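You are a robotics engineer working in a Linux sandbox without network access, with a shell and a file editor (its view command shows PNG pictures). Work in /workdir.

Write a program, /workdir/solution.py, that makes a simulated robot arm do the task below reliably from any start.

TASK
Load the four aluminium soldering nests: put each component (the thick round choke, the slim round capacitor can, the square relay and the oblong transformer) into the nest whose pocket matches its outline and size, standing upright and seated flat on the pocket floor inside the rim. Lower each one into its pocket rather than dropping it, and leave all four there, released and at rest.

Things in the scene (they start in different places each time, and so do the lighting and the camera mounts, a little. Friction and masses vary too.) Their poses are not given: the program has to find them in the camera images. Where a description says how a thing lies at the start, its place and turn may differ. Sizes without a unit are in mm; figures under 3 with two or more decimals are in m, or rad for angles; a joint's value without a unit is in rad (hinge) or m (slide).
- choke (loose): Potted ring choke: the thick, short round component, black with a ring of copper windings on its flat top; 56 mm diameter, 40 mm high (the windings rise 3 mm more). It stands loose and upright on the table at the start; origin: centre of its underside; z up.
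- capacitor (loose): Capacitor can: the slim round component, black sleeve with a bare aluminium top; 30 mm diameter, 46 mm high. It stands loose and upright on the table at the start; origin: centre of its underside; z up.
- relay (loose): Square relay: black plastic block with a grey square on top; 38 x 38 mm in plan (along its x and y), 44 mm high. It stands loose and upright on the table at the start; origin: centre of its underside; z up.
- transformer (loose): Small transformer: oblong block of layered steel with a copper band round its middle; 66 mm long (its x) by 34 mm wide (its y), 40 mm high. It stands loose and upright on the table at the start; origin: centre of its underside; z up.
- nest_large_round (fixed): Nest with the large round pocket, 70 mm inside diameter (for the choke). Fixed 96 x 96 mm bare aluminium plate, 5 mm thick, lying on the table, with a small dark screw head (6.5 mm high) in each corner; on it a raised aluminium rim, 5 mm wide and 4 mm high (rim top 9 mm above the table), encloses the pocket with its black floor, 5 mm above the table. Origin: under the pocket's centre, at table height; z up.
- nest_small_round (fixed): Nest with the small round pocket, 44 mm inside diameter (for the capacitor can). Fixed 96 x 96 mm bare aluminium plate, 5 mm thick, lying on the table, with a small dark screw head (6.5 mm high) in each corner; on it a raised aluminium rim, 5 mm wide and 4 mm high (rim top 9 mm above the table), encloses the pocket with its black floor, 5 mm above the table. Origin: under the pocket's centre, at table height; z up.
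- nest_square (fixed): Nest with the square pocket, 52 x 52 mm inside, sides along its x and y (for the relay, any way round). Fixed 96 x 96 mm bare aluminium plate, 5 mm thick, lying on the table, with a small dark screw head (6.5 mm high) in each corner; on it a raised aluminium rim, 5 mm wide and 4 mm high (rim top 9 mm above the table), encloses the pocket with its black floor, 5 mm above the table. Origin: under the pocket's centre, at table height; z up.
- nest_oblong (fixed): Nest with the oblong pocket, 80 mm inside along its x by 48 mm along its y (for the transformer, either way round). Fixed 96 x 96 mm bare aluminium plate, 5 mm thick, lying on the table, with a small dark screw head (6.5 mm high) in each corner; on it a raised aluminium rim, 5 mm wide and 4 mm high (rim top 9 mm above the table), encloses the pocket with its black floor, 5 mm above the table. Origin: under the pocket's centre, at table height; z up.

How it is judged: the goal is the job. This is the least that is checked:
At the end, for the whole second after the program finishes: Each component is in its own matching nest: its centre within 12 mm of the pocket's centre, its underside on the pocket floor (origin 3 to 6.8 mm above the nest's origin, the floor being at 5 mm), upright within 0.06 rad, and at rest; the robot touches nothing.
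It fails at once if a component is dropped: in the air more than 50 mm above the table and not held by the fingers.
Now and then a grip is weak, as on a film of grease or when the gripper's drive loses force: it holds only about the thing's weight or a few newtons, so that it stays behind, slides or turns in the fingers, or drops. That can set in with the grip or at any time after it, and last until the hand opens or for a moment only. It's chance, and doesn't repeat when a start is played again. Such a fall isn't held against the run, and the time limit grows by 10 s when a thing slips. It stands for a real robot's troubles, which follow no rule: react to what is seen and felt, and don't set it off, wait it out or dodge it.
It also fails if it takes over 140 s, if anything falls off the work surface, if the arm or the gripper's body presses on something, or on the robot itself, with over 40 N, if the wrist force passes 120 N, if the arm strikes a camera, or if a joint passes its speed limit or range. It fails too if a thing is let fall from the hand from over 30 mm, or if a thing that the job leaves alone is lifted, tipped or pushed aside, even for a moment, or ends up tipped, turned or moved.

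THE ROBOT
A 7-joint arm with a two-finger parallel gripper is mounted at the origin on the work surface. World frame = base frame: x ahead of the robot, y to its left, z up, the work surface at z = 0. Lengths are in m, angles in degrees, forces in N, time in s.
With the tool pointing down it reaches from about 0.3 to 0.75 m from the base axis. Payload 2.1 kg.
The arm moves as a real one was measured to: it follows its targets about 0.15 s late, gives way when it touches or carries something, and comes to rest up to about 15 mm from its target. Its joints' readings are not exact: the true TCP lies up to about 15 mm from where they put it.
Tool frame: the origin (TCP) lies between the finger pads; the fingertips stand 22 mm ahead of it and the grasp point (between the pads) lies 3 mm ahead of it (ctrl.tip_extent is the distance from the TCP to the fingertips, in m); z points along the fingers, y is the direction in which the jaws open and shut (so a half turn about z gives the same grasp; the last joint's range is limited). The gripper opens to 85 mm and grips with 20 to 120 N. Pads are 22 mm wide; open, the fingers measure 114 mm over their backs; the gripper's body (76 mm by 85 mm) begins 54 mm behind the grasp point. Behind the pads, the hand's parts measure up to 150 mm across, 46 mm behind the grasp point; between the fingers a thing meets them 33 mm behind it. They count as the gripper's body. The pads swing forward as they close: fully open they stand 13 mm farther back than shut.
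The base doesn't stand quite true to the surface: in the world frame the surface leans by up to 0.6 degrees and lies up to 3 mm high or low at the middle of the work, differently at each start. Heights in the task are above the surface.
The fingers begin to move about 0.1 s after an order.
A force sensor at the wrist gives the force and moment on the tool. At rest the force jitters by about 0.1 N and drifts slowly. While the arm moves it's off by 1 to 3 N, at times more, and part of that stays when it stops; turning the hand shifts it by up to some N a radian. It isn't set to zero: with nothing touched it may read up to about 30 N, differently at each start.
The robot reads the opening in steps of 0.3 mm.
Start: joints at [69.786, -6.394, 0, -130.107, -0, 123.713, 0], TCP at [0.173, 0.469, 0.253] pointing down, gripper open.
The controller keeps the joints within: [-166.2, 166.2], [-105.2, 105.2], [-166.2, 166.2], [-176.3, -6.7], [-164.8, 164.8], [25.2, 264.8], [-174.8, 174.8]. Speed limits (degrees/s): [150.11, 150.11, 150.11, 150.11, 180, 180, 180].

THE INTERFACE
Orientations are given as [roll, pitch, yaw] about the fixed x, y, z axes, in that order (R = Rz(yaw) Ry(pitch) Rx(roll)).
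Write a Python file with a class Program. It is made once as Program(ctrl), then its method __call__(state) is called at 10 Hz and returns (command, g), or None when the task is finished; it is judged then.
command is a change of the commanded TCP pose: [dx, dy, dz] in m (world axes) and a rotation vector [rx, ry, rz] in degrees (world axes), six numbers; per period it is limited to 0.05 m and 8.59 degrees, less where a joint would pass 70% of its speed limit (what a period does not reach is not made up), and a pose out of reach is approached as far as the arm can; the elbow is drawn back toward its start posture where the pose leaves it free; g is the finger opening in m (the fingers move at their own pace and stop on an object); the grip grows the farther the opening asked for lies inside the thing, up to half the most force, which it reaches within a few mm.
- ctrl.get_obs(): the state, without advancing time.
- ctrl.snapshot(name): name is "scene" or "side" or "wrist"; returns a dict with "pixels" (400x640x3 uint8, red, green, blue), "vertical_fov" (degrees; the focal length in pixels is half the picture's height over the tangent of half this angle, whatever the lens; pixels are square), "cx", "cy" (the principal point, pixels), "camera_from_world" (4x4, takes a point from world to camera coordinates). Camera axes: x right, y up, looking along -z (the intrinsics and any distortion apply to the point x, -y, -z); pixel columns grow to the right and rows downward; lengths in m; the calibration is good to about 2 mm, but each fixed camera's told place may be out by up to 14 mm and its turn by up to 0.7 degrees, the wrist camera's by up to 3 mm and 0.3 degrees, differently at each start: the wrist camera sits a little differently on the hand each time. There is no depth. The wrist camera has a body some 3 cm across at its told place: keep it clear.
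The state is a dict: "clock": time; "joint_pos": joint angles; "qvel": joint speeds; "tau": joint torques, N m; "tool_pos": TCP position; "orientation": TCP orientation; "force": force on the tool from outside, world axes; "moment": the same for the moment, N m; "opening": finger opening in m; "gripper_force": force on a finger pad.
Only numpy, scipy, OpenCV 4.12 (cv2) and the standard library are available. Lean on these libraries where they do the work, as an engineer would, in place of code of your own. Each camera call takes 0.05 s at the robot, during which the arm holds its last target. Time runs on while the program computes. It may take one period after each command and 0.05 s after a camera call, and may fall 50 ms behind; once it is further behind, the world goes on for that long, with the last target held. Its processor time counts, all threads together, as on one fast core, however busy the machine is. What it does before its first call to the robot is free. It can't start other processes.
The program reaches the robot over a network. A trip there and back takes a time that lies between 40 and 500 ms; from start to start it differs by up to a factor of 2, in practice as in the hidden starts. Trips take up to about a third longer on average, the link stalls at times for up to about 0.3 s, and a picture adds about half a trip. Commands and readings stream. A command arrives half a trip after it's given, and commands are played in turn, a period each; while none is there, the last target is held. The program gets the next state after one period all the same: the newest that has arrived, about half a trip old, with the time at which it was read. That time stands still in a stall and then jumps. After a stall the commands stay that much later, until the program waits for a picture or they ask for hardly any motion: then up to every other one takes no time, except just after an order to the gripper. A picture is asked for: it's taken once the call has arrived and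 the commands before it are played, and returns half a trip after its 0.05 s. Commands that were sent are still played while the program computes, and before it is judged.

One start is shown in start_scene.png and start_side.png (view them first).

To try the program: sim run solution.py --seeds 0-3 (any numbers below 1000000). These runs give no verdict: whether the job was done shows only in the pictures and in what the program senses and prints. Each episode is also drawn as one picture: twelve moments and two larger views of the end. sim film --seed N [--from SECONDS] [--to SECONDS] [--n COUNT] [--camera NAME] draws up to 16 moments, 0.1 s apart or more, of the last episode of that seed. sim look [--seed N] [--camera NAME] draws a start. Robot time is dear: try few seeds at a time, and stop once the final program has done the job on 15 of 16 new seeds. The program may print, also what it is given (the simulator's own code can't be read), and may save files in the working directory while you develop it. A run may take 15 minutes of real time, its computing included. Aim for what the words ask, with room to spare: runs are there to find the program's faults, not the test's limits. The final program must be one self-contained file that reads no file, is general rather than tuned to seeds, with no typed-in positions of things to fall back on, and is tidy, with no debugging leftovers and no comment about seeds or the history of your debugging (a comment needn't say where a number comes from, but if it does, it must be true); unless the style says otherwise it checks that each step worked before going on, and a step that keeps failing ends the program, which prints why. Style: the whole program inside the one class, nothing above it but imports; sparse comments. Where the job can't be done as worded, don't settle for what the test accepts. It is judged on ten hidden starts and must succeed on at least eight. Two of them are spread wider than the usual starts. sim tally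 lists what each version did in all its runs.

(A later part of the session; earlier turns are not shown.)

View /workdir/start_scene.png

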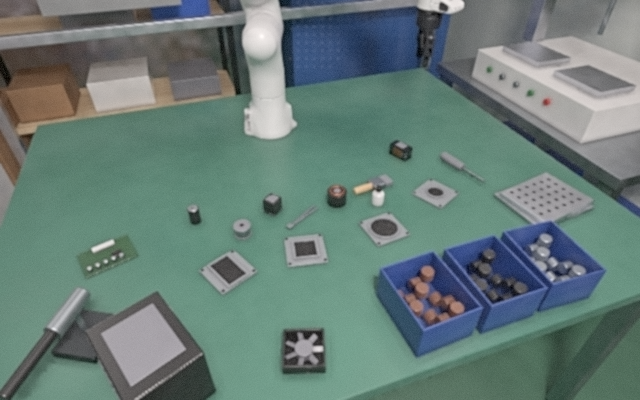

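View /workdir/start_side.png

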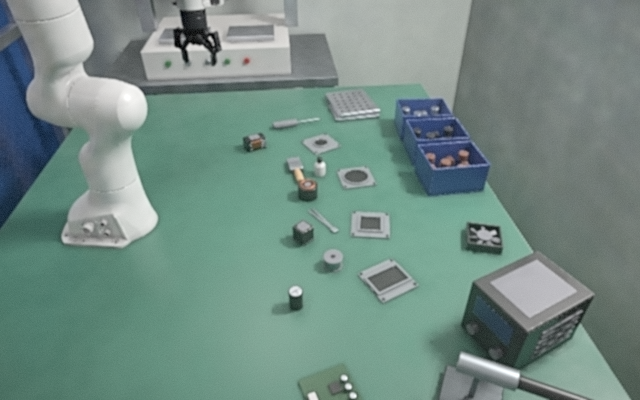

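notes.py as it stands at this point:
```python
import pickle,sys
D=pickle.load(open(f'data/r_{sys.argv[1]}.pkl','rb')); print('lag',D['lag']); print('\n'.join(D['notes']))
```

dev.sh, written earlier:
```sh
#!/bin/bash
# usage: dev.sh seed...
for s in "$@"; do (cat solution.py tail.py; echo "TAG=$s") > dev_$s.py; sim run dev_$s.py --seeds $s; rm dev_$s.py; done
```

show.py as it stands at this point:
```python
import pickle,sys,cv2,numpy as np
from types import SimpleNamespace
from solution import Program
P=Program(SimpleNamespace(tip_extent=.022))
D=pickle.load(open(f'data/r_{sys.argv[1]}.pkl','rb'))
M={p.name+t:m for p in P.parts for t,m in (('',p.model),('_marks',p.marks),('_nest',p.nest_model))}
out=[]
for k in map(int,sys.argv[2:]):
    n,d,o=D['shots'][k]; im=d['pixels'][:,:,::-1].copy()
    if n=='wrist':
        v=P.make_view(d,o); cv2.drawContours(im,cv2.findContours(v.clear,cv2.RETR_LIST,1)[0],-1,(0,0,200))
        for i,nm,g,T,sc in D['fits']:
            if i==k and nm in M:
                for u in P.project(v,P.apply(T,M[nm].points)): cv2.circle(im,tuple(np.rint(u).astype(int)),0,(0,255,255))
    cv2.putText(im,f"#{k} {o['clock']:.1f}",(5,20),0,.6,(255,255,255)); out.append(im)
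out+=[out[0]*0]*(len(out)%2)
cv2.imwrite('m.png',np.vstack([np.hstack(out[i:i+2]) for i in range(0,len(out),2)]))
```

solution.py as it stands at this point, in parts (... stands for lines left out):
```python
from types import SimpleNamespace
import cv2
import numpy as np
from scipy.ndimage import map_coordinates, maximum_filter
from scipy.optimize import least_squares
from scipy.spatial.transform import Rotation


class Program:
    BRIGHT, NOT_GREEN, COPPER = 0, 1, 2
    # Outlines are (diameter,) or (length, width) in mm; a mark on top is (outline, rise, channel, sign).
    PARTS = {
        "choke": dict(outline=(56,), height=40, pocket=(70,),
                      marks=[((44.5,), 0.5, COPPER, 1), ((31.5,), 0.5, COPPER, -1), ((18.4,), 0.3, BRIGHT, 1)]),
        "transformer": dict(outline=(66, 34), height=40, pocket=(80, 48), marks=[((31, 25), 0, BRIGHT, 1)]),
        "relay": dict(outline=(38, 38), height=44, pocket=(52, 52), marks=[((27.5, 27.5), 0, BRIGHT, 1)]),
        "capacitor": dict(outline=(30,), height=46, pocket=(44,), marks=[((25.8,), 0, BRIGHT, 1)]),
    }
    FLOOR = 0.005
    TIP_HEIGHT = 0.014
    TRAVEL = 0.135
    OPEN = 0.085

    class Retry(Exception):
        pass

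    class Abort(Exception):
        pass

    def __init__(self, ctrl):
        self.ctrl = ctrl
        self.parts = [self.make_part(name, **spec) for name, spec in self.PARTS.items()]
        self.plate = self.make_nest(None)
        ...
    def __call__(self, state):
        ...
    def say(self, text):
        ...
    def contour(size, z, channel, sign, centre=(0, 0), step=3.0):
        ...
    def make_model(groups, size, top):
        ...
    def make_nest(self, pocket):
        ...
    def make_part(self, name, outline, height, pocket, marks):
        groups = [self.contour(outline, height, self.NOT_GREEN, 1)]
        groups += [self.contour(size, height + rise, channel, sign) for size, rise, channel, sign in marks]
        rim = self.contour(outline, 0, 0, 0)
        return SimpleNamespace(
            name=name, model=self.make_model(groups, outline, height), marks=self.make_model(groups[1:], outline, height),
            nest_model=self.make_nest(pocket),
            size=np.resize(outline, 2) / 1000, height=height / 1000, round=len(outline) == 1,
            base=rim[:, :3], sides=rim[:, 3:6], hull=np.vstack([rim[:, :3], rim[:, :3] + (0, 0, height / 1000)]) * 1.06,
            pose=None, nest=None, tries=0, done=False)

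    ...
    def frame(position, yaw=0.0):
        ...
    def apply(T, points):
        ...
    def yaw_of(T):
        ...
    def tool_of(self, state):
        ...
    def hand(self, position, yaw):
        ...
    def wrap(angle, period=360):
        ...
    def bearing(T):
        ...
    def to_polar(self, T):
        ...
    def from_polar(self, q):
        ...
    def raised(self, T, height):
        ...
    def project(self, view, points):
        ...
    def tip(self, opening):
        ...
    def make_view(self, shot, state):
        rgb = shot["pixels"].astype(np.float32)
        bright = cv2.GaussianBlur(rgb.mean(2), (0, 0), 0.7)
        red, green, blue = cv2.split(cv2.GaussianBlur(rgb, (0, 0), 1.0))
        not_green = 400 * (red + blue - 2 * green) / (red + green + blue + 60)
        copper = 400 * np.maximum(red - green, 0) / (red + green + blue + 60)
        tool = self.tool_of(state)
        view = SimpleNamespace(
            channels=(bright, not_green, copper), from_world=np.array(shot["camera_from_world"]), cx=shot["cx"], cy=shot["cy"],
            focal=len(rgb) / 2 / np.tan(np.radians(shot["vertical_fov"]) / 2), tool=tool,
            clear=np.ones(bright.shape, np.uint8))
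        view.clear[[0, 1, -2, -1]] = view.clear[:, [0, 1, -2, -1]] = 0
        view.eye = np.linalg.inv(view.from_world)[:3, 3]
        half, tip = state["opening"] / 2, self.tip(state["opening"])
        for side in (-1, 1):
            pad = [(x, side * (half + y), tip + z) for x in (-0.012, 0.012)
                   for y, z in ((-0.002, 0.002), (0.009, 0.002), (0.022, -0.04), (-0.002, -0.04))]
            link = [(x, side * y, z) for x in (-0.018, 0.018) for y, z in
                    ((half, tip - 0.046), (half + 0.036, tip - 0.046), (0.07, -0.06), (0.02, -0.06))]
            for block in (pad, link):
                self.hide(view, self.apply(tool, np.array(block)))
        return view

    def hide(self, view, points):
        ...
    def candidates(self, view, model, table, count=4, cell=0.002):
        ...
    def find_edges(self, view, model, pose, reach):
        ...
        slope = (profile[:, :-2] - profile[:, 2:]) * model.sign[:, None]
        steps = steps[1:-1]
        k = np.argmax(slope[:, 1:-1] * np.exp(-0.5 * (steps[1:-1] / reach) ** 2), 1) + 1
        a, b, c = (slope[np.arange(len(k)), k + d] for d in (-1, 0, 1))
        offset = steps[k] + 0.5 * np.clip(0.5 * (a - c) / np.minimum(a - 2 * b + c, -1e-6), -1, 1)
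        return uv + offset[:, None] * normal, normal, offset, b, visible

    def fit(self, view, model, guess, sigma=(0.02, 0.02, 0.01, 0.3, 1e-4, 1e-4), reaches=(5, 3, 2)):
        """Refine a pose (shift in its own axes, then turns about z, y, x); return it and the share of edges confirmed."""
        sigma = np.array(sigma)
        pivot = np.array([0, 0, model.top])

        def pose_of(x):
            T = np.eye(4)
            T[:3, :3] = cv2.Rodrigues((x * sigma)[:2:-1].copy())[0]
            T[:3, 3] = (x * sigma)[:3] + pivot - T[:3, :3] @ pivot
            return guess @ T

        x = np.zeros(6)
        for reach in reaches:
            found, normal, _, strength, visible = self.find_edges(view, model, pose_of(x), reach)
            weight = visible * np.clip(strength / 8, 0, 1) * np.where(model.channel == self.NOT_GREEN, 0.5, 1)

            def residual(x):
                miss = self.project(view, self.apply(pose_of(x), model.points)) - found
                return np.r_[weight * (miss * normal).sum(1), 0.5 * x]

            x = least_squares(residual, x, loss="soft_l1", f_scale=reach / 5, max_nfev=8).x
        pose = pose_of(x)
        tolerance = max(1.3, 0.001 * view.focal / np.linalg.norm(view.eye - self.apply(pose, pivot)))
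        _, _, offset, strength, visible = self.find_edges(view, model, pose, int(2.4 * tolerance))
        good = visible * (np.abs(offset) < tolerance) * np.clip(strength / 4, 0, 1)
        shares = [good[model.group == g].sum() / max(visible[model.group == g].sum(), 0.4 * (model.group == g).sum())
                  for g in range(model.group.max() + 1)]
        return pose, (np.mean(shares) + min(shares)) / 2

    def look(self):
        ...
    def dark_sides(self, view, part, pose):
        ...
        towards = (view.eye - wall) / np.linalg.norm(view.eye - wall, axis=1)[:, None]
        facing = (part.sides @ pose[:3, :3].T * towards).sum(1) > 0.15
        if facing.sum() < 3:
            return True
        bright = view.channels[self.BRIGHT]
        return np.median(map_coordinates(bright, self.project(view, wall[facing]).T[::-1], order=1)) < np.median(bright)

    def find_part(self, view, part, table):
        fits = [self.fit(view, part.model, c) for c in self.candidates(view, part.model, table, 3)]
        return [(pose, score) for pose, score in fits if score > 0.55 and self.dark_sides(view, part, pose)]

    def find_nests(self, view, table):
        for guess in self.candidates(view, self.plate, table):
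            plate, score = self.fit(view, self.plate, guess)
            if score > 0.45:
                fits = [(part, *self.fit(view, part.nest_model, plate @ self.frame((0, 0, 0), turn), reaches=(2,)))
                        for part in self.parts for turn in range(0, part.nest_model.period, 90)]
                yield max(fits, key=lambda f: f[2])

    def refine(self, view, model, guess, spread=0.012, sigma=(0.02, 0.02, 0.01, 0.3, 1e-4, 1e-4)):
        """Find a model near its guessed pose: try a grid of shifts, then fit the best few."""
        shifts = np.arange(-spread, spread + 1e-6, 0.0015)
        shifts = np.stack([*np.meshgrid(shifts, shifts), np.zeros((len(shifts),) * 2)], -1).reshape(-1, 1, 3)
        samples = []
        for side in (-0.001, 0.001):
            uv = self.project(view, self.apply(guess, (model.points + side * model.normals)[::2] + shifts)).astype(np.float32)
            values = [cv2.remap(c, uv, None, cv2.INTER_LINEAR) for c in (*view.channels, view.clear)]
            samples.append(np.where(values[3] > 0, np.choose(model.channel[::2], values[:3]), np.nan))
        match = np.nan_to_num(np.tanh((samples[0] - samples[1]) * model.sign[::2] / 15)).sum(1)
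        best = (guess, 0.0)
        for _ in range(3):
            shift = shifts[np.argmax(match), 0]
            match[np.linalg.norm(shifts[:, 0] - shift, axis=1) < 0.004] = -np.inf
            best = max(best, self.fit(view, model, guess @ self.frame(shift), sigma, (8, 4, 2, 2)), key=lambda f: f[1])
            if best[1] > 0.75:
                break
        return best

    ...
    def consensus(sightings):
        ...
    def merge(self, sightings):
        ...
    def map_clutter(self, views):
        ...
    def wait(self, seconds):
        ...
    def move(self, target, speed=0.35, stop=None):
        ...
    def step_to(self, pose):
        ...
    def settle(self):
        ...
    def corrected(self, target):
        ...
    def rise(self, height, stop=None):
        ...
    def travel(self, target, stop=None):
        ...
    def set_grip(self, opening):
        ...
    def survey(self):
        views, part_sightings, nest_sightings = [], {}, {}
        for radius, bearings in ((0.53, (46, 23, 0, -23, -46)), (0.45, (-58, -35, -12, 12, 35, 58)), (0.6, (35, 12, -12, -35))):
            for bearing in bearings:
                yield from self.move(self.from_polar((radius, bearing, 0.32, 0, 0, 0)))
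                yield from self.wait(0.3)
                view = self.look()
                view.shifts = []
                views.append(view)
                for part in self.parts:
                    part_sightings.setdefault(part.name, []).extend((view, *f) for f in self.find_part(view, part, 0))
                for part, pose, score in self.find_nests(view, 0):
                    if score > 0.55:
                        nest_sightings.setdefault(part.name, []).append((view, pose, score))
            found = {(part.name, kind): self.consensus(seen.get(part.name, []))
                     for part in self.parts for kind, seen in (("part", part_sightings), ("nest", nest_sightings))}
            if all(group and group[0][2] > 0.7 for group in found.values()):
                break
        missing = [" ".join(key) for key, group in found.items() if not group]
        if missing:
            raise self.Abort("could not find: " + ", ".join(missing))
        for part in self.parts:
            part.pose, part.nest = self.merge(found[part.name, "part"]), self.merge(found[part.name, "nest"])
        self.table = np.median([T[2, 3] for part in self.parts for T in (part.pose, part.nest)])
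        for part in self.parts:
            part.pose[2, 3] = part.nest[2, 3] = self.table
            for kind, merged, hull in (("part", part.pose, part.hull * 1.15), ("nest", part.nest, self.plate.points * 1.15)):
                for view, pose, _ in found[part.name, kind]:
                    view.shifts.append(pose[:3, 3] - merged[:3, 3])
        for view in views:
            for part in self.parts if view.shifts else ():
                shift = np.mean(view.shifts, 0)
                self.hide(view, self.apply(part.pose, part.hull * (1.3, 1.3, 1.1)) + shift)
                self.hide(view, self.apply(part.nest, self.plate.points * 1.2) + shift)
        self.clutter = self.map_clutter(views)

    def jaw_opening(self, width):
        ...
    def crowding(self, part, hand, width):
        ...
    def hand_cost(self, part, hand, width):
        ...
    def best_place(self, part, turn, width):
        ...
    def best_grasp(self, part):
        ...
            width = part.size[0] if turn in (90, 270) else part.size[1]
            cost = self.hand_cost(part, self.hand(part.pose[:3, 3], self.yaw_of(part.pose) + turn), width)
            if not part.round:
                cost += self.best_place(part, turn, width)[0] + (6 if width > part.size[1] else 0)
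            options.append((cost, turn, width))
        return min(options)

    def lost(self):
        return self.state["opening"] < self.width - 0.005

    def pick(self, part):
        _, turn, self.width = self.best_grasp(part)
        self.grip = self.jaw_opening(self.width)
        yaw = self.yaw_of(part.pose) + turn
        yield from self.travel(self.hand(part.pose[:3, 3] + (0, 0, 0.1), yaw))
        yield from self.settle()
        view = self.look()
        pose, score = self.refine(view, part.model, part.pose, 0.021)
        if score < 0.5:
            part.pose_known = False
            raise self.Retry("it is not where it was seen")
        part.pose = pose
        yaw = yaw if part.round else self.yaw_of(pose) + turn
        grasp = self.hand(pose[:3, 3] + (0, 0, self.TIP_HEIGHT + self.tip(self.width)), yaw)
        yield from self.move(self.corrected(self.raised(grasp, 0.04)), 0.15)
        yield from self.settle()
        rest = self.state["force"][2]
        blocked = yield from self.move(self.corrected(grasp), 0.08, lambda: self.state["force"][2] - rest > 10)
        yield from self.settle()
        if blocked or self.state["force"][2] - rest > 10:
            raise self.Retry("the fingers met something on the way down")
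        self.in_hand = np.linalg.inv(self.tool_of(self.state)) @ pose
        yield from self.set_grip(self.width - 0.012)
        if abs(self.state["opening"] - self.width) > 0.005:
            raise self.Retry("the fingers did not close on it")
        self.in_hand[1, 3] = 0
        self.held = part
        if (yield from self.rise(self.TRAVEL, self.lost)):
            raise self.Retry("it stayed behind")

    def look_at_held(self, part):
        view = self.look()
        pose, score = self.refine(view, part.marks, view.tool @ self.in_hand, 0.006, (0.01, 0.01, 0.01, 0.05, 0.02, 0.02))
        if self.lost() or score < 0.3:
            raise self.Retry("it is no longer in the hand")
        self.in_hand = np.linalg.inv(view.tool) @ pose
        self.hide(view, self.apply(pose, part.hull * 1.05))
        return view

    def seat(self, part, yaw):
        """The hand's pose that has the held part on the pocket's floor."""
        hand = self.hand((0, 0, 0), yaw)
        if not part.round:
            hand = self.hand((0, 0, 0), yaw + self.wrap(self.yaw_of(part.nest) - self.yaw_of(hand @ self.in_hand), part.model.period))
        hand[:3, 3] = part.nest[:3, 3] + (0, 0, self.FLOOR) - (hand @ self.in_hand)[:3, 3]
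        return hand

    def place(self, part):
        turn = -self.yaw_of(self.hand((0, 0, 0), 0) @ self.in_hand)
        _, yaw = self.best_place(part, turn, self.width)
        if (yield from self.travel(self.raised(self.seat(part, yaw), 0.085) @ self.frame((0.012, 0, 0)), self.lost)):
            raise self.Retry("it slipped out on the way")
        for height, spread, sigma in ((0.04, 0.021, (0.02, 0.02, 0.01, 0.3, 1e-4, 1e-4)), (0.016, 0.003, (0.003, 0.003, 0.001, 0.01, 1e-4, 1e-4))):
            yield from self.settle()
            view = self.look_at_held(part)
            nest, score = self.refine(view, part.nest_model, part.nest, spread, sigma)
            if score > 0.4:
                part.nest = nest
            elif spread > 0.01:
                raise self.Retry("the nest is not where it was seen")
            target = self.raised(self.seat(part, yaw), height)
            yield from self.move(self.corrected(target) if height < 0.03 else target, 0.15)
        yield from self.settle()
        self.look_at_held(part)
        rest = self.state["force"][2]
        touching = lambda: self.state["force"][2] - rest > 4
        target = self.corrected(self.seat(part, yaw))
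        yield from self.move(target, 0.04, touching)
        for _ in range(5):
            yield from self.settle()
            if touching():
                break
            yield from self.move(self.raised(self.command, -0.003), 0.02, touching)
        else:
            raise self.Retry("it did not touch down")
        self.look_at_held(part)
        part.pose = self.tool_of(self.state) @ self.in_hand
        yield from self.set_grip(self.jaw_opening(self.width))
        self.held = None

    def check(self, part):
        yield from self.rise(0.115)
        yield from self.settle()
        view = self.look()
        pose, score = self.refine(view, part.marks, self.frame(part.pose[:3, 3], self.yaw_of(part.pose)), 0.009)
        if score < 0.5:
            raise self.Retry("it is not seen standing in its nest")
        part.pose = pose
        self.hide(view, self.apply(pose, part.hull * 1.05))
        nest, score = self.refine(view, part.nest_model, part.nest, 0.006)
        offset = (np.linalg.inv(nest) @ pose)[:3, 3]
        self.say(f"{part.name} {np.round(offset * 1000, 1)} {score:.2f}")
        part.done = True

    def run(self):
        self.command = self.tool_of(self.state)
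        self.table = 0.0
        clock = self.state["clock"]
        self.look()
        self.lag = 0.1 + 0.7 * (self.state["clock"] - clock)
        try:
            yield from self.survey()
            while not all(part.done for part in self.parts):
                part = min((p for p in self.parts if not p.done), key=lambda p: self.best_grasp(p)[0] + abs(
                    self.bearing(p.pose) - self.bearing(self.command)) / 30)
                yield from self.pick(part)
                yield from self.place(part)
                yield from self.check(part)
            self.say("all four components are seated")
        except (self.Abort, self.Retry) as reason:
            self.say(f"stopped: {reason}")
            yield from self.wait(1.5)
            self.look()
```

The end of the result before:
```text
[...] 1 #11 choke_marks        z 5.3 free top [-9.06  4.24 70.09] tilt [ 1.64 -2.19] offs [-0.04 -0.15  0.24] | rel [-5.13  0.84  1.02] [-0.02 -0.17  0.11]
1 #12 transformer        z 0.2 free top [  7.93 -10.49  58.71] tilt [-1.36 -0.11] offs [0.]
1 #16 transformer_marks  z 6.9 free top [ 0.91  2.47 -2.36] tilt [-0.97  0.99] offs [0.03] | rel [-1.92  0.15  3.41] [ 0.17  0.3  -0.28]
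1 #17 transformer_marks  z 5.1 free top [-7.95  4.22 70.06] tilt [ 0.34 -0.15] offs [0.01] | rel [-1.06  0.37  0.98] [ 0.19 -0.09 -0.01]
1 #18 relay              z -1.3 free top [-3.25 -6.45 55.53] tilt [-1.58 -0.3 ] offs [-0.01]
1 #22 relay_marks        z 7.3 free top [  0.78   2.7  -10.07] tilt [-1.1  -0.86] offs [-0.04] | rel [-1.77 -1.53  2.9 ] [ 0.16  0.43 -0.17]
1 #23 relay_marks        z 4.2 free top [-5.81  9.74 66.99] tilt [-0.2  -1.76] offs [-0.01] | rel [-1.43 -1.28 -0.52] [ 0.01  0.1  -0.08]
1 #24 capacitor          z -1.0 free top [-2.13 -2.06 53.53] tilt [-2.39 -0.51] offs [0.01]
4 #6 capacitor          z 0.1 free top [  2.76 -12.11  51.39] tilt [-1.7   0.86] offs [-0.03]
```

```bash
cd /workdir; python3 - <<'E'
s=open('solution.py').read()
s=s.replace("marks=[((44.5,), 0.5, COPPER, 1), ((31.5,), 0.5, COPPER, -1), ((18.4,), 0.3, BRIGHT, 1)]","marks=[((43.7,), 0.5, COPPER, 1), ((18.1,), 0.3, BRIGHT, 1)]")
s=s.replace("((31, 25), 0,","((30.4, 24.5), 0,").replace("((27.5, 27.5), 0,","((26.9, 26.9), 0,").replace("((25.8,), 0,","((25.1,), 0,")
s=s.replace('''    OPEN = 0.085
''','''    OPEN = 0.085
    # Prior spreads of a fit: shifts in m, then turns about z, y and x in rad.
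    LEVEL = (0.02, 0.02, 0.01, 0.3, 1e-4, 1e-4)
    LOOSE = (0.02, 0.02, 0.01, 0.3, 0.02, 0.02)
    TIGHT = (0.003, 0.003, 0.001, 0.01, 0.003, 0.003)
''')
s=s.replace("sigma=(0.02, 0.02, 0.01, 0.3, 1e-4, 1e-4), reaches","sigma=LEVEL, reaches").replace("spread=0.012, sigma=(0.02, 0.02, 0.01, 0.3, 1e-4, 1e-4)","spread, sigma=LOOSE")
s=s.replace("((0.53, (46,","((0.5, (46,").replace("(radius, bearing, 0.32,","(radius, bearing, 0.35,")
# finger mask is kept apart, so that it can be left out for a held part
s=s.replace('''        view.eye = np.linalg.inv(view.from_world)[:3, 3]
        half, tip = state["opening"] / 2, self.tip(state["opening"])
''','''        view.eye = np.linalg.inv(view.from_world)[:3, 3]
        return view

    def hide_fingers(self, view):
        half, tip = view.opening / 2, self.tip(view.opening)
''').replace("tool=tool,\n","tool=self.tool_of(state),\n            opening=state[\"opening\"],").replace("        tool = self.tool_of(state)\n","").replace('opening=state["opening"],            clear','opening=state["opening"], clear')
s=s.replace("self.hide(view, self.apply(tool, np.array(block)))","self.hide(view, self.apply(view.tool, np.array(block)))")
s=s.replace('''                view = self.look()
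                view.shifts''','''                view = self.hide_fingers(self.look())
                view.shifts''')
s=s.replace("base=rim[:, :3],","pocket=np.resize(pocket, 2) / 1000, base=rim[:, :3],")
s=s.replace('''marks=self.make_model(groups[1:], outline, height),
''','''marks=self.make_model(groups[1:], outline, height),
            on_plate=self.make_model([self.contour(outline, height, self.BRIGHT, -1)] + groups[1:], outline, height),
''')
s=s.replace('''    def find_part(self, view, part, table):
        fits = [self.fit(view, part.model, c) for c in self.candidates(view, part.model, table, 3)]''','''    def find_part(self, view, part, model, table):
        fits = [self.fit(view, model, c) for c in self.candidates(view, model, table, 3)]''').replace("self.find_part(view, part, 0)","self.find_part(view, part, part.model, 0)")
a=s.index("    def lost(self)")
s=s[:a]+'''    def lost(self):
        return self.state["opening"] < self.width - 0.005

    def level(self, T):
        return self.frame(T[:3, 3], self.yaw_of(T))

    def clearance(self, part, pose, nest):
        """The least gap between the part's foot and the pocket's wall."""
        foot = self.apply(np.linalg.inv(nest) @ pose, part.base)[:, :2]
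        return np.min(part.pocket[0] / 2 - np.linalg.norm(foot, axis=1) if part.round else part.pocket / 2 - np.abs(foot))

    def locate(self, view, part, spread):
        """Measure a standing part from close by; tells whether it was there."""
        pose, score = self.refine(view, part.model, self.level(part.pose), spread)
        if score > 0.55:
            exact, confirmed = self.fit(view, part.marks, pose, self.LOOSE, (3, 2))
            part.pose = exact if confirmed > 0.7 else pose
            return True
        pose, score = self.refine(view, part.marks, self.level(part.pose), spread)
        if score > 0.65:
            part.pose = pose
        return score > 0.65

    def pick(self, part):
        _, turn, self.width = self.best_grasp(part)
        self.grip = self.jaw_opening(self.width)
        yaw = self.yaw_of(part.pose) + turn
        yield from self.travel(self.hand(part.pose[:3, 3] + (0, 0, 0.1), yaw))
        yield from self.settle()
        if not self.locate(self.hide_fingers(self.look()), part, 0.021):
            raise self.Retry("it is not where it was seen")
        yaw = yaw if part.round else self.yaw_of(part.pose) + turn
        grasp = self.hand(part.pose[:3, 3] + (0, 0, self.TIP_HEIGHT + self.tip(self.width)), yaw)
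        yield from self.move(self.corrected(self.raised(grasp, 0.04)), 0.15)
        yield from self.settle()
        rest = self.state["force"][2]
        blocked = yield from self.move(self.corrected(grasp), 0.08, lambda: self.state["force"][2] - rest > 6)
        yield from self.settle()
        if blocked or self.state["force"][2] - rest > 4:
            raise self.Retry("the fingers met something on the way down")
        self.in_hand = np.linalg.inv(self.tool_of(self.state)) @ part.pose
        self.in_hand[1, 3] = 0
        yield from self.set_grip(self.width - 0.012)
        if abs(self.state["opening"] - self.width) > 0.005:
            raise self.Retry("the fingers did not close on it")
        self.held = part
        if (yield from self.rise(self.TRAVEL, self.lost)):
            raise self.Retry("it stayed behind")

    def look_at_held(self, part):
        """Measure where the part sits in the hand; returns the view with hand and part masked."""
        view = self.look()
        if self.lost():
            raise self.Retry("it slipped out of the fingers")
        sigma = (0.01, 0.01, 0.01, 0.05, 0.05, 0.05)
        pose, score = self.refine(view, part.marks, view.tool @ self.in_hand, 0.006, sigma)
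        if score < 0.7:
            for slide in (0, 0.008, 0.016):
                for pitch in (0, -12, 12, -24, 24):
                    shift = self.frame((0, 0, slide))
                    shift[:3, :3] = Rotation.from_euler("y", pitch, degrees=True).as_matrix()
                    guess = view.tool @ shift @ self.in_hand
                    pose, score = max((pose, score), self.refine(view, part.marks, guess, 0.006, sigma), key=lambda f: f[1])
                if score > 0.8:
                    break
        if score > 0.55:
            self.in_hand = np.linalg.inv(view.tool) @ pose
        else:
            self.say(f"the {part.name} is felt in the fingers but not made out")
        self.hide(view, self.apply(view.tool @ self.in_hand, part.hull * 1.05))
        return self.hide_fingers(view)

    def seat(self, part, yaw):
        """The hand's pose that has the held part upright on the pocket's floor."""
        pitch = np.degrees(np.arctan2(self.in_hand[0, 2], -self.in_hand[2, 2]))
        hand = self.hand((0, 0, 0), yaw)
        hand[:3, :3] = hand[:3, :3] @ Rotation.from_euler("y", pitch if abs(pitch) > 5 else 0, degrees=True).as_matrix()
        if not part.round:
            hand = self.frame((0, 0, 0), self.wrap(self.yaw_of(part.nest) - self.yaw_of(hand @ self.in_hand), part.model.period)) @ hand
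        hand[:3, 3] = part.nest[:3, 3] + (0, 0, self.FLOOR) - (hand @ self.in_hand)[:3, 3]
        return hand

    def sight(self, part, spread=0.003, sigma=TIGHT):
        """Measure the held part and its nest in one picture; tells whether the nest was made out."""
        yield from self.settle()
        nest, score = self.refine(self.look_at_held(part), part.nest_model, part.nest, spread, sigma)
        if score > 0.4:
            part.nest = nest
        return score > 0.4

    def touch_down(self, seat):
        rest = self.state["force"][2]

        def pressing(force=5):
            return self.state["force"][2] - rest > force or self.lost()

        yield from self.move(self.raised(self.corrected(seat), -0.005), 0.04, pressing)
        for _ in range(4):
            yield from self.settle()
            if pressing(1.5) or self.state["tool_pos"][2] < seat[2, 3] - 0.004:
                return
            yield from self.move(self.raised(self.command, -0.003), 0.03, pressing)

    def place(self, part):
        _, yaw = self.best_place(part, -self.yaw_of(self.hand((0, 0, 0), 0) @ self.in_hand), self.width)
        if (yield from self.travel(self.raised(self.seat(part, yaw), 0.085) @ self.frame((0.012, 0, 0)), self.lost)):
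            raise self.Retry("it slipped out on the way")
        if not (yield from self.sight(part, 0.021, self.LOOSE)) and not (yield from self.sight(part, 0.036, self.LOOSE)):
            raise self.Abort(f"the nest for the {part.name} is not where it was seen")
        for attempt in range(3):
            yield from self.move(self.raised(self.seat(part, yaw), 0.04), 0.15)
            yield from self.sight(part)
            yield from self.move(self.corrected(self.raised(self.seat(part, yaw), 0.014)), 0.15)
            yield from self.sight(part)
            yield from self.touch_down(self.seat(part, yaw))
            yield from self.sight(part)
            part.pose = self.tool_of(self.state) @ self.in_hand
            gap = self.clearance(part, part.pose, part.nest)
            height = part.pose[2, 3] - part.nest[2, 3] - self.FLOOR
            self.say(f"{part.name} down: gap {gap * 1000:.1f} mm, height {height * 1000:.1f}")
            if gap > 0.0015 and height < 0.006 or attempt == 2:
                break
            yield from self.move(self.raised(self.command, 0.06), 0.15)
        yield from self.set_grip(self.jaw_opening(self.width))
        self.held = None

    def check(self, part):
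        yield from self.rise(0.115)
        yield from self.settle()
        view = self.hide_fingers(self.look())
        if not self.locate(view, part, 0.012):
            raise self.Retry("it is not seen standing in its nest")
        self.hide(view, self.apply(part.pose, part.hull * 1.05))
        nest, _ = self.refine(view, part.nest_model, part.nest, 0.006)
        foot = self.frame(self.apply(part.pose, np.array([0, 0, part.height])) - part.height * nest[:3, 2], self.yaw_of(part.pose))
        gap = self.clearance(part, foot, nest)
        if gap < -0.001:
            raise self.Retry("it is not inside the rim")
        self.say(f"the {part.name} is seated, {gap * 1000:.1f} mm clear of the rim {np.round((np.linalg.inv(nest) @ foot)[:3, 3] * 1000, 1)}")
        part.done = True

    def search(self, part):
        """Let go, then find the part again: first where the hand is, then all over the work area."""
        radius, bearing = self.to_polar(self.tool_of(self.state))[:2]
        yield from self.settle()
        yield from self.set_grip(self.jaw_opening(self.width))
        self.held = None
        yield from self.rise(self.TRAVEL)
        self.grip = self.OPEN
        near = [(np.clip(radius, 0.38, 0.62), bearing + d, 0.26) for d in (0, 12, -12)]
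        for stop in near + [(0.5, b, 0.35) for b in np.array((46, 23, 0, -23, -46)) * (1 if bearing > 0 else -1)]:
            yield from self.move(self.from_polar((*stop, 0, 0, 0)))
            yield from self.settle()
            view = self.hide_fingers(self.look())
            others = [p.pose[:2, 3] for p in self.parts if p is not part]
            fits = [(pose, score) for model in (part.model, part.on_plate) for pose, score in self.find_part(view, part, model, self.table)
                    if score > 0.65 and np.linalg.norm(others - pose[:2, 3], axis=1).min() > 0.025]
            if fits:
                part.pose = max(fits, key=lambda f: f[1])[0]
                return
        raise self.Abort(f"the {part.name} cannot be found standing")

    def load(self, part):
        for _ in range(5):
            try:
                yield from self.pick(part)
                yield from self.place(part)
                return (yield from self.check(part))
            except self.Retry as reason:
                self.say(f"trying the {part.name} again: {reason}")
            yield from self.search(part)
        raise self.Abort(f"the {part.name} could not be loaded in five tries")

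    def run(self):
        self.command = self.tool_of(self.state)
        self.table = 0.0
        clock = self.state["clock"]
        self.look()
        self.lag = 0.1 + 0.7 * (self.state["clock"] - clock)
        try:
            yield from self.survey()
            while not all(part.done for part in self.parts):
                yield from self.load(min((p for p in self.parts if not p.done), key=lambda p: self.best_grasp(p)[0] + abs(
                    self.bearing(p.pose) - self.bearing(self.command)) / 30))
            self.say("all four components are seated")
        except self.Abort as reason:
            self.say(f"stopped: {reason}")
'''
open('solution.py','w').write(s)
s=open('show.py').read().replace("v=P.make_view(d,o)","v=P.hide_fingers(P.make_view(d,o))"); open('show.py','w').write(s)
E
./dev.sh 4 2 3 5 | grep -v -e '^1 run' -e drawn -e printed
```

```text
seed 4: ran (29.71 s, 6.47 s of it while the program computed)
  peaks (forces smoothed over 0.04 s; joint_speed as a share of its limit): {'wrist_N': 2.41, 'joint_speed': 0.22}
      27.9 s  stopped: could not find: choke part
seed 2: ran (86.08 s, 5.78 s of it while the program computed)
  peaks (forces smoothed over 0.04 s; joint_speed as a share of its limit): {'wrist_N': 10.88, 'joint_speed': 0.48}
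      35.6 s  choke down: gap 6.2 mm, height -1.4
      37.9 s  the choke is seated, 2.4 mm clear of the rim [-2.7  3.8  5.8]
      52.3 s  capacitor down: gap 6.1 mm, height 0.6
      54.3 s  the capacitor is seated, 4.6 mm clear of the rim [-1.9  1.6  5.5]
      67.4 s  relay down: gap 5.4 mm, height -0.6
      69.5 s  the relay is seated, 4.9 mm clear of the rim [-0.6  2.   4.2]
      82.5 s  transformer down: gap 2.9 mm, height 1.9
      84.6 s  the transformer is seated, 1.6 mm clear of the rim [-5.3  2.2  7.9]
      84.6 s  all four components are seated
seed 3: ran (103.82 s, 7.42 s of it while the program computed)
  peaks (forces smoothed over 0.04 s; joint_speed as a share of its limit): {'wrist_N': 11.15, 'joint_speed': 0.49}
      42.3 s  capacitor down: gap 4.8 mm, height 0.2
      44.4 s  the capacitor is seated, 2.8 mm clear of the rim [-2.9  3.1  5.8]
      56.8 s  choke down: gap 5.2 mm, height 0.5
      58.9 s  the choke is seated, 2.2 mm clear of the rim [-4.5  1.6  8.1]
      73.1 s  relay down: gap 5.5 mm, height -0.6
      75.1 s  the relay is seated, 5.3 mm clear of the rim [0.4 1.4 2.4]
      83.0 s  trying the transformer again: it stayed behind
     100.3 s  transformer down: gap 6.1 mm, height 1.2
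     102.3 s  the transformer is seated, 4.7 mm clear of the rim [-2.2 -1.5  5.8]
     102.3 s  all four components are seated
seed 5: ran (90.28 s, 7.28 s of it while the program computed)
  peaks (forces smoothed over 0.04 s; joint_speed as a share of its limit): {'wrist_N': 9.51, 'joint_speed': 0.43}
      41.7 s  transformer down: gap 6.0 mm, height 0.2
      43.8 s  the transformer is seated, 4.1 mm clear of the rim [2.8 0.4 5.8]
      55.9 s  capacitor down: gap 5.4 mm, height 1.4
      58.0 s  the capacitor is seated, 6.1 mm clear of the rim [-0.8 -0.5  5.8]
      72.2 s  choke down: gap 5.7 mm, height -0.8
      74.3 s  the choke is seated, 4.1 mm clear of the rim [-2.4  1.5  3.5]
      86.7 s  relay down: gap 5.4 mm, height -0.2
      88.8 s  the relay is seated, 4.0 mm clear of the rim [-0.9  3.   3.5]
      88.8 s  all four components are seated
```

```bash
cd /workdir; cat > t2.py <<'E'
import pickle,sys,cv2,numpy as np,time
from types import SimpleNamespace
from solution import Program
np.set_printoptions(precision=0,suppress=True,linewidth=200)
P=Program(SimpleNamespace(tip_extent=.022))
for seed in sys.argv[1:]:
    D=pickle.load(open(f'data/r_{seed}.pkl','rb')); R={}
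    for n,d,o in D['shots'][1:6]:
        v=P.hide_fingers(P.make_view(d,o))
        for p in P.parts:
            for c in P.candidates(v,p.model,0,3):
                T,s=P.fit(v,p.model,c)
                if s>.45 and P.dark_sides(v,p,T): R.setdefault(p.name,[]).append((v,T,s))
        for p,T,s in P.find_nests(v,0):
            if s>.45: R.setdefault('n_'+p.name,[]).append((v,T,s))
    print('seed',seed)
    for k in sorted(R):
        g=P.consensus(R[k]); ids=[id(x) for x in g]
        print(f'  {k:14}',g[0][1][:3,3]*1e3,' '.join('%.2f'%x[2] for x in g),'| other',' '.join('%.2f'%x[2] for x in R[k] if id(x) not in ids))
E
python3 t2.py 1 2 3 4 5 6; python3 notes.py 2 | tail -22; python3 show.py 2 $(python3 -c "
import pickle;n=len(pickle.load(open('data/r_2.pkl','rb'))['shots']);print(*range(n-4,n),3,4)")
```

View /workdir/m.png

```text
seed 1
  capacitor      [ 499. -208.    0.] 0.97 0.90 0.76 | other 0.50 0.53 0.45 0.47 0.52
  choke          [ 430. -138.   12.] 0.72 0.59 | other 
  n_capacitor    [ 676. -229.    3.] 0.98 0.96 0.94 | other 
  n_choke        [552. 312.   9.] 0.96 0.94 0.91 | other 
  n_relay        [ 572. -365.   -2.] 0.96 0.84 | other 
  n_transformer  [636. 105.   7.] 1.00 0.98 0.79 | other 
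  relay          [526. -39.  -4.] 0.76 0.71 0.59 | other 
  transformer    [379. 255.  -4.] 0.92 0.82 | other 0.48 0.52 0.45
seed 2
  capacitor      [ 359. -327.   -2.] 0.98 0.95 | other 0.51 0.49
  choke          [554.  10.  14.] 0.56 0.53 0.47 | other 
  n_capacitor    [574. 334.  15.] 0.89 0.79 | other 
  n_choke        [ 466. -380.    3.] 0.95 0.94 0.57 | other 
  n_relay        [641. 184.  -0.] 0.94 0.92 0.90 | other 
  n_transformer  [ 612. -238.   -0.] 0.96 0.94 0.84 | other 
  relay          [418. 166.   3.] 0.71 0.68 0.62 | other 0.51
  transformer    [561. -88.  -2.] 0.92 0.83 0.79 0.77 | other 0.51 0.50 0.53
seed 3
  capacitor      [ 350. -356.    2.] 1.00 1.00 | other 0.49 0.57 0.53 0.46 0.63
  choke          [504. 123.  35.] 0.59 0.54 0.48 | other 
  n_capacitor    [686. 165.  14.] 0.89 0.88 | other 
  n_choke        [667. -73.   9.] 0.94 0.88 0.83 | other 
  n_relay        [567. 361. -10.] 0.84 0.77 | other 
  n_transformer  [ 552. -331.   -4.] 0.94 0.94 0.70 | other 
  relay          [357. 322. -10.] 0.75 0.64 | other 0.46
  transformer    [ 449. -184.    5.] 0.93 0.89 0.78 | other 
seed 4
  capacitor      [ 430. -186.    3.] 1.00 0.98 0.93 | other 0.55 0.46 0.49 0.50 0.46 0.62 0.48
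  choke          [ 490. -207.   15.] 0.52 0.51 | other 
  n_capacitor    [500. 191.   5.] 1.00 1.00 0.98 | other 
  n_choke        [574.  -9.   3.] 1.00 0.99 0.98 | other 
  n_relay        [ 616. -268.    5.] 1.00 0.96 0.92 | other 
  n_transformer  [ 696. -106.    6.] 0.99 0.96 0.90 0.65 | other 
  relay          [376. 276.   0.] 0.83 0.72 | other 0.46
  transformer    [429.  70.   3.] 0.98 0.90 | other 0.56
seed 5
  capacitor      [551.  27.   4.] 1.00 1.00 0.95 | other 0.50 0.63 0.46
  choke          [504. 324.  14.] 0.64 0.59 0.56 | other 
  n_capacitor    [644. 295.  -1.] 0.96 0.94 0.90 | other 
  n_choke        [ 479. -231.   -8.] 0.96 0.94 0.94 | other 
  n_relay        [ 654. -112.    3.] 0.98 0.98 0.96 0.77 | other 
  n_transformer  [654. 129.   8.] 0.98 0.97 0.96 0.86 | other 
  relay          [440. -52. -10.] 0.81 0.61 0.54 | other 
  transformer    [ 481. -341.    2.] 0.94 0.87 | other 0.48 0.62 0.47
seed 6
  capacitor      [581.  23.   8.] 1.00 0.93 0.93 | other 0.48 0.46 0.53
  choke          [ 416. -347.   32.] 0.48 | other 
  n_capacitor    [601. 179.   3.] 1.00 0.91 0.89 | other 
  n_choke        [701.   3.   7.] 0.99 0.97 0.91 | other 
  n_relay        [ 535. -360.    1.] 0.98 0.97 | other 
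  n_transformer  [ 646. -209.    5.] 0.93 0.91 0.89 | other 
  relay          [459. 410.  11.] 0.81 0.74 | other 0.71
  transformer    [ 542. -115.    9.] 0.96 0.90 0.80 | other 0.57 0.62
67.4 #28 relay_marks 1.00 at [640.4 188.9   9.6] d [ 0.2 -0.1  0.4] tool [-1.5  0.7 34.9] tilt [-1.6  1.4] yaw 68.1
67.4 #28 relay_nest 0.62 at [641.9 190.    5.2] d [-0.2  0.5 -0.1] tool [-0.5 -0.8 39.4] tilt [-1.   0.5] yaw 68.1
67.4 SAY relay down: gap 5.4 mm, height -0.6
69.5 #29 relay 0.28 at [640.  188.    9.4] d [-0.4 -0.9 -0.2] tool [ -9.    8.4 104.3] tilt [-0.5  0.4] yaw 68.3
69.5 #29 relay_marks 0.97 at [640.  188.    9.5] d [-0.5 -0.9 -0.2] tool [ -9.    8.4 104.3] tilt [-0.5  0.4] yaw 68.3
69.5 #29 relay_nest 0.59 at [642.7 187.9   5.3] d [ 0.9 -2.1  0.1] tool [ -6.5   7.6 108.5] tilt [-1.2  0.4] yaw 68.0
69.5 SAY the relay is seated, 4.9 mm clear of the rim [-0.6  2.   4.2]
72.7 #30 transformer 0.73 at [552.2 -80.3   7.5] d [-6.8  7.4  7.4] tool [ 0.7 -5.4 89.5] tilt [3.4 2.6] yaw 48.7
77.9 #31 transformer_marks 1.00 at [ 630.  -230.6   82.1] d [ 7.9  2.7 -5.7] tool [ 7.6  0.3 40.4] tilt [-5.3 -1.1] yaw 21.4
77.9 #31 transformer_nest 1.00 at [ 612.7 -230.9    2.9] d [0.7 6.1 2.8] tool [-16.   -6.5 117.7] tilt [-0.7  1.7] yaw 20.6
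79.2 #32 transformer_marks 1.00 at [ 615.8 -229.5   43.1] d [ 0.6  0.6 -0.5] tool [ 8.3 -0.  40.9] tilt [-1.6 -0.6] yaw 21.6
79.2 #32 transformer_nest 0.87 at [ 613.2 -230.     2.8] d [ 0.5  0.9 -0.1] tool [ 4.9 -0.6 81.1] tilt [-0.6  1.6] yaw 20.6
80.5 #33 transformer_marks 1.00 at [ 609.7 -229.    23.9] d [-0.4 -0.4  0.5] tool [ 7.9  0.2 40.3] tilt [0.1 0.1] yaw 20.6
80.5 #33 transformer_nest 0.75 at [ 613.5 -229.5    2.6] d [ 0.3  0.4 -0.2] tool [11.4  2.1 61.6] tilt [-0.5  1.5] yaw 20.7
82.5 #34 transformer_marks 1.00 at [ 608.5 -227.8    9.1] d [ 0.3  0.1 -0.1] tool [ 8.1  0.2 40.4] tilt [ 0.1 -0.2] yaw 20.7
82.5 #34 transformer_nest 0.51 at [ 613.4 -229.2    2.2] d [-0.1  0.3 -0.4] tool [12.3  3.3 47.2] tilt [-0.5  1.4] yaw 20.7
82.5 SAY transformer down: gap 2.9 mm, height 1.9
84.6 #35 transformer 0.54 at [ 603.8 -231.1   10.5] d [-4.7 -3.3  1.4] tool [ -5.9  -5.  103.5] tilt [3.7 1.5] yaw 21.0
84.6 #35 transformer_marks 1.00 at [ 606.4 -230.3   10.4] d [-2.1 -2.5  1.3] tool [ -3.2  -4.9 103.6] tilt [0.3 0.5] yaw 20.9
84.6 #35 transformer_nest 0.93 at [ 612.7 -231.1    2.6] d [-0.8 -1.9  0.4] tool [  2.4  -1.9 111.5] tilt [-0.4  1.2] yaw 20.7
84.6 SAY the transformer is seated, 1.6 mm clear of the rim [-5.3  2.2  7.9]
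84.6 SAY all four components are seated
```

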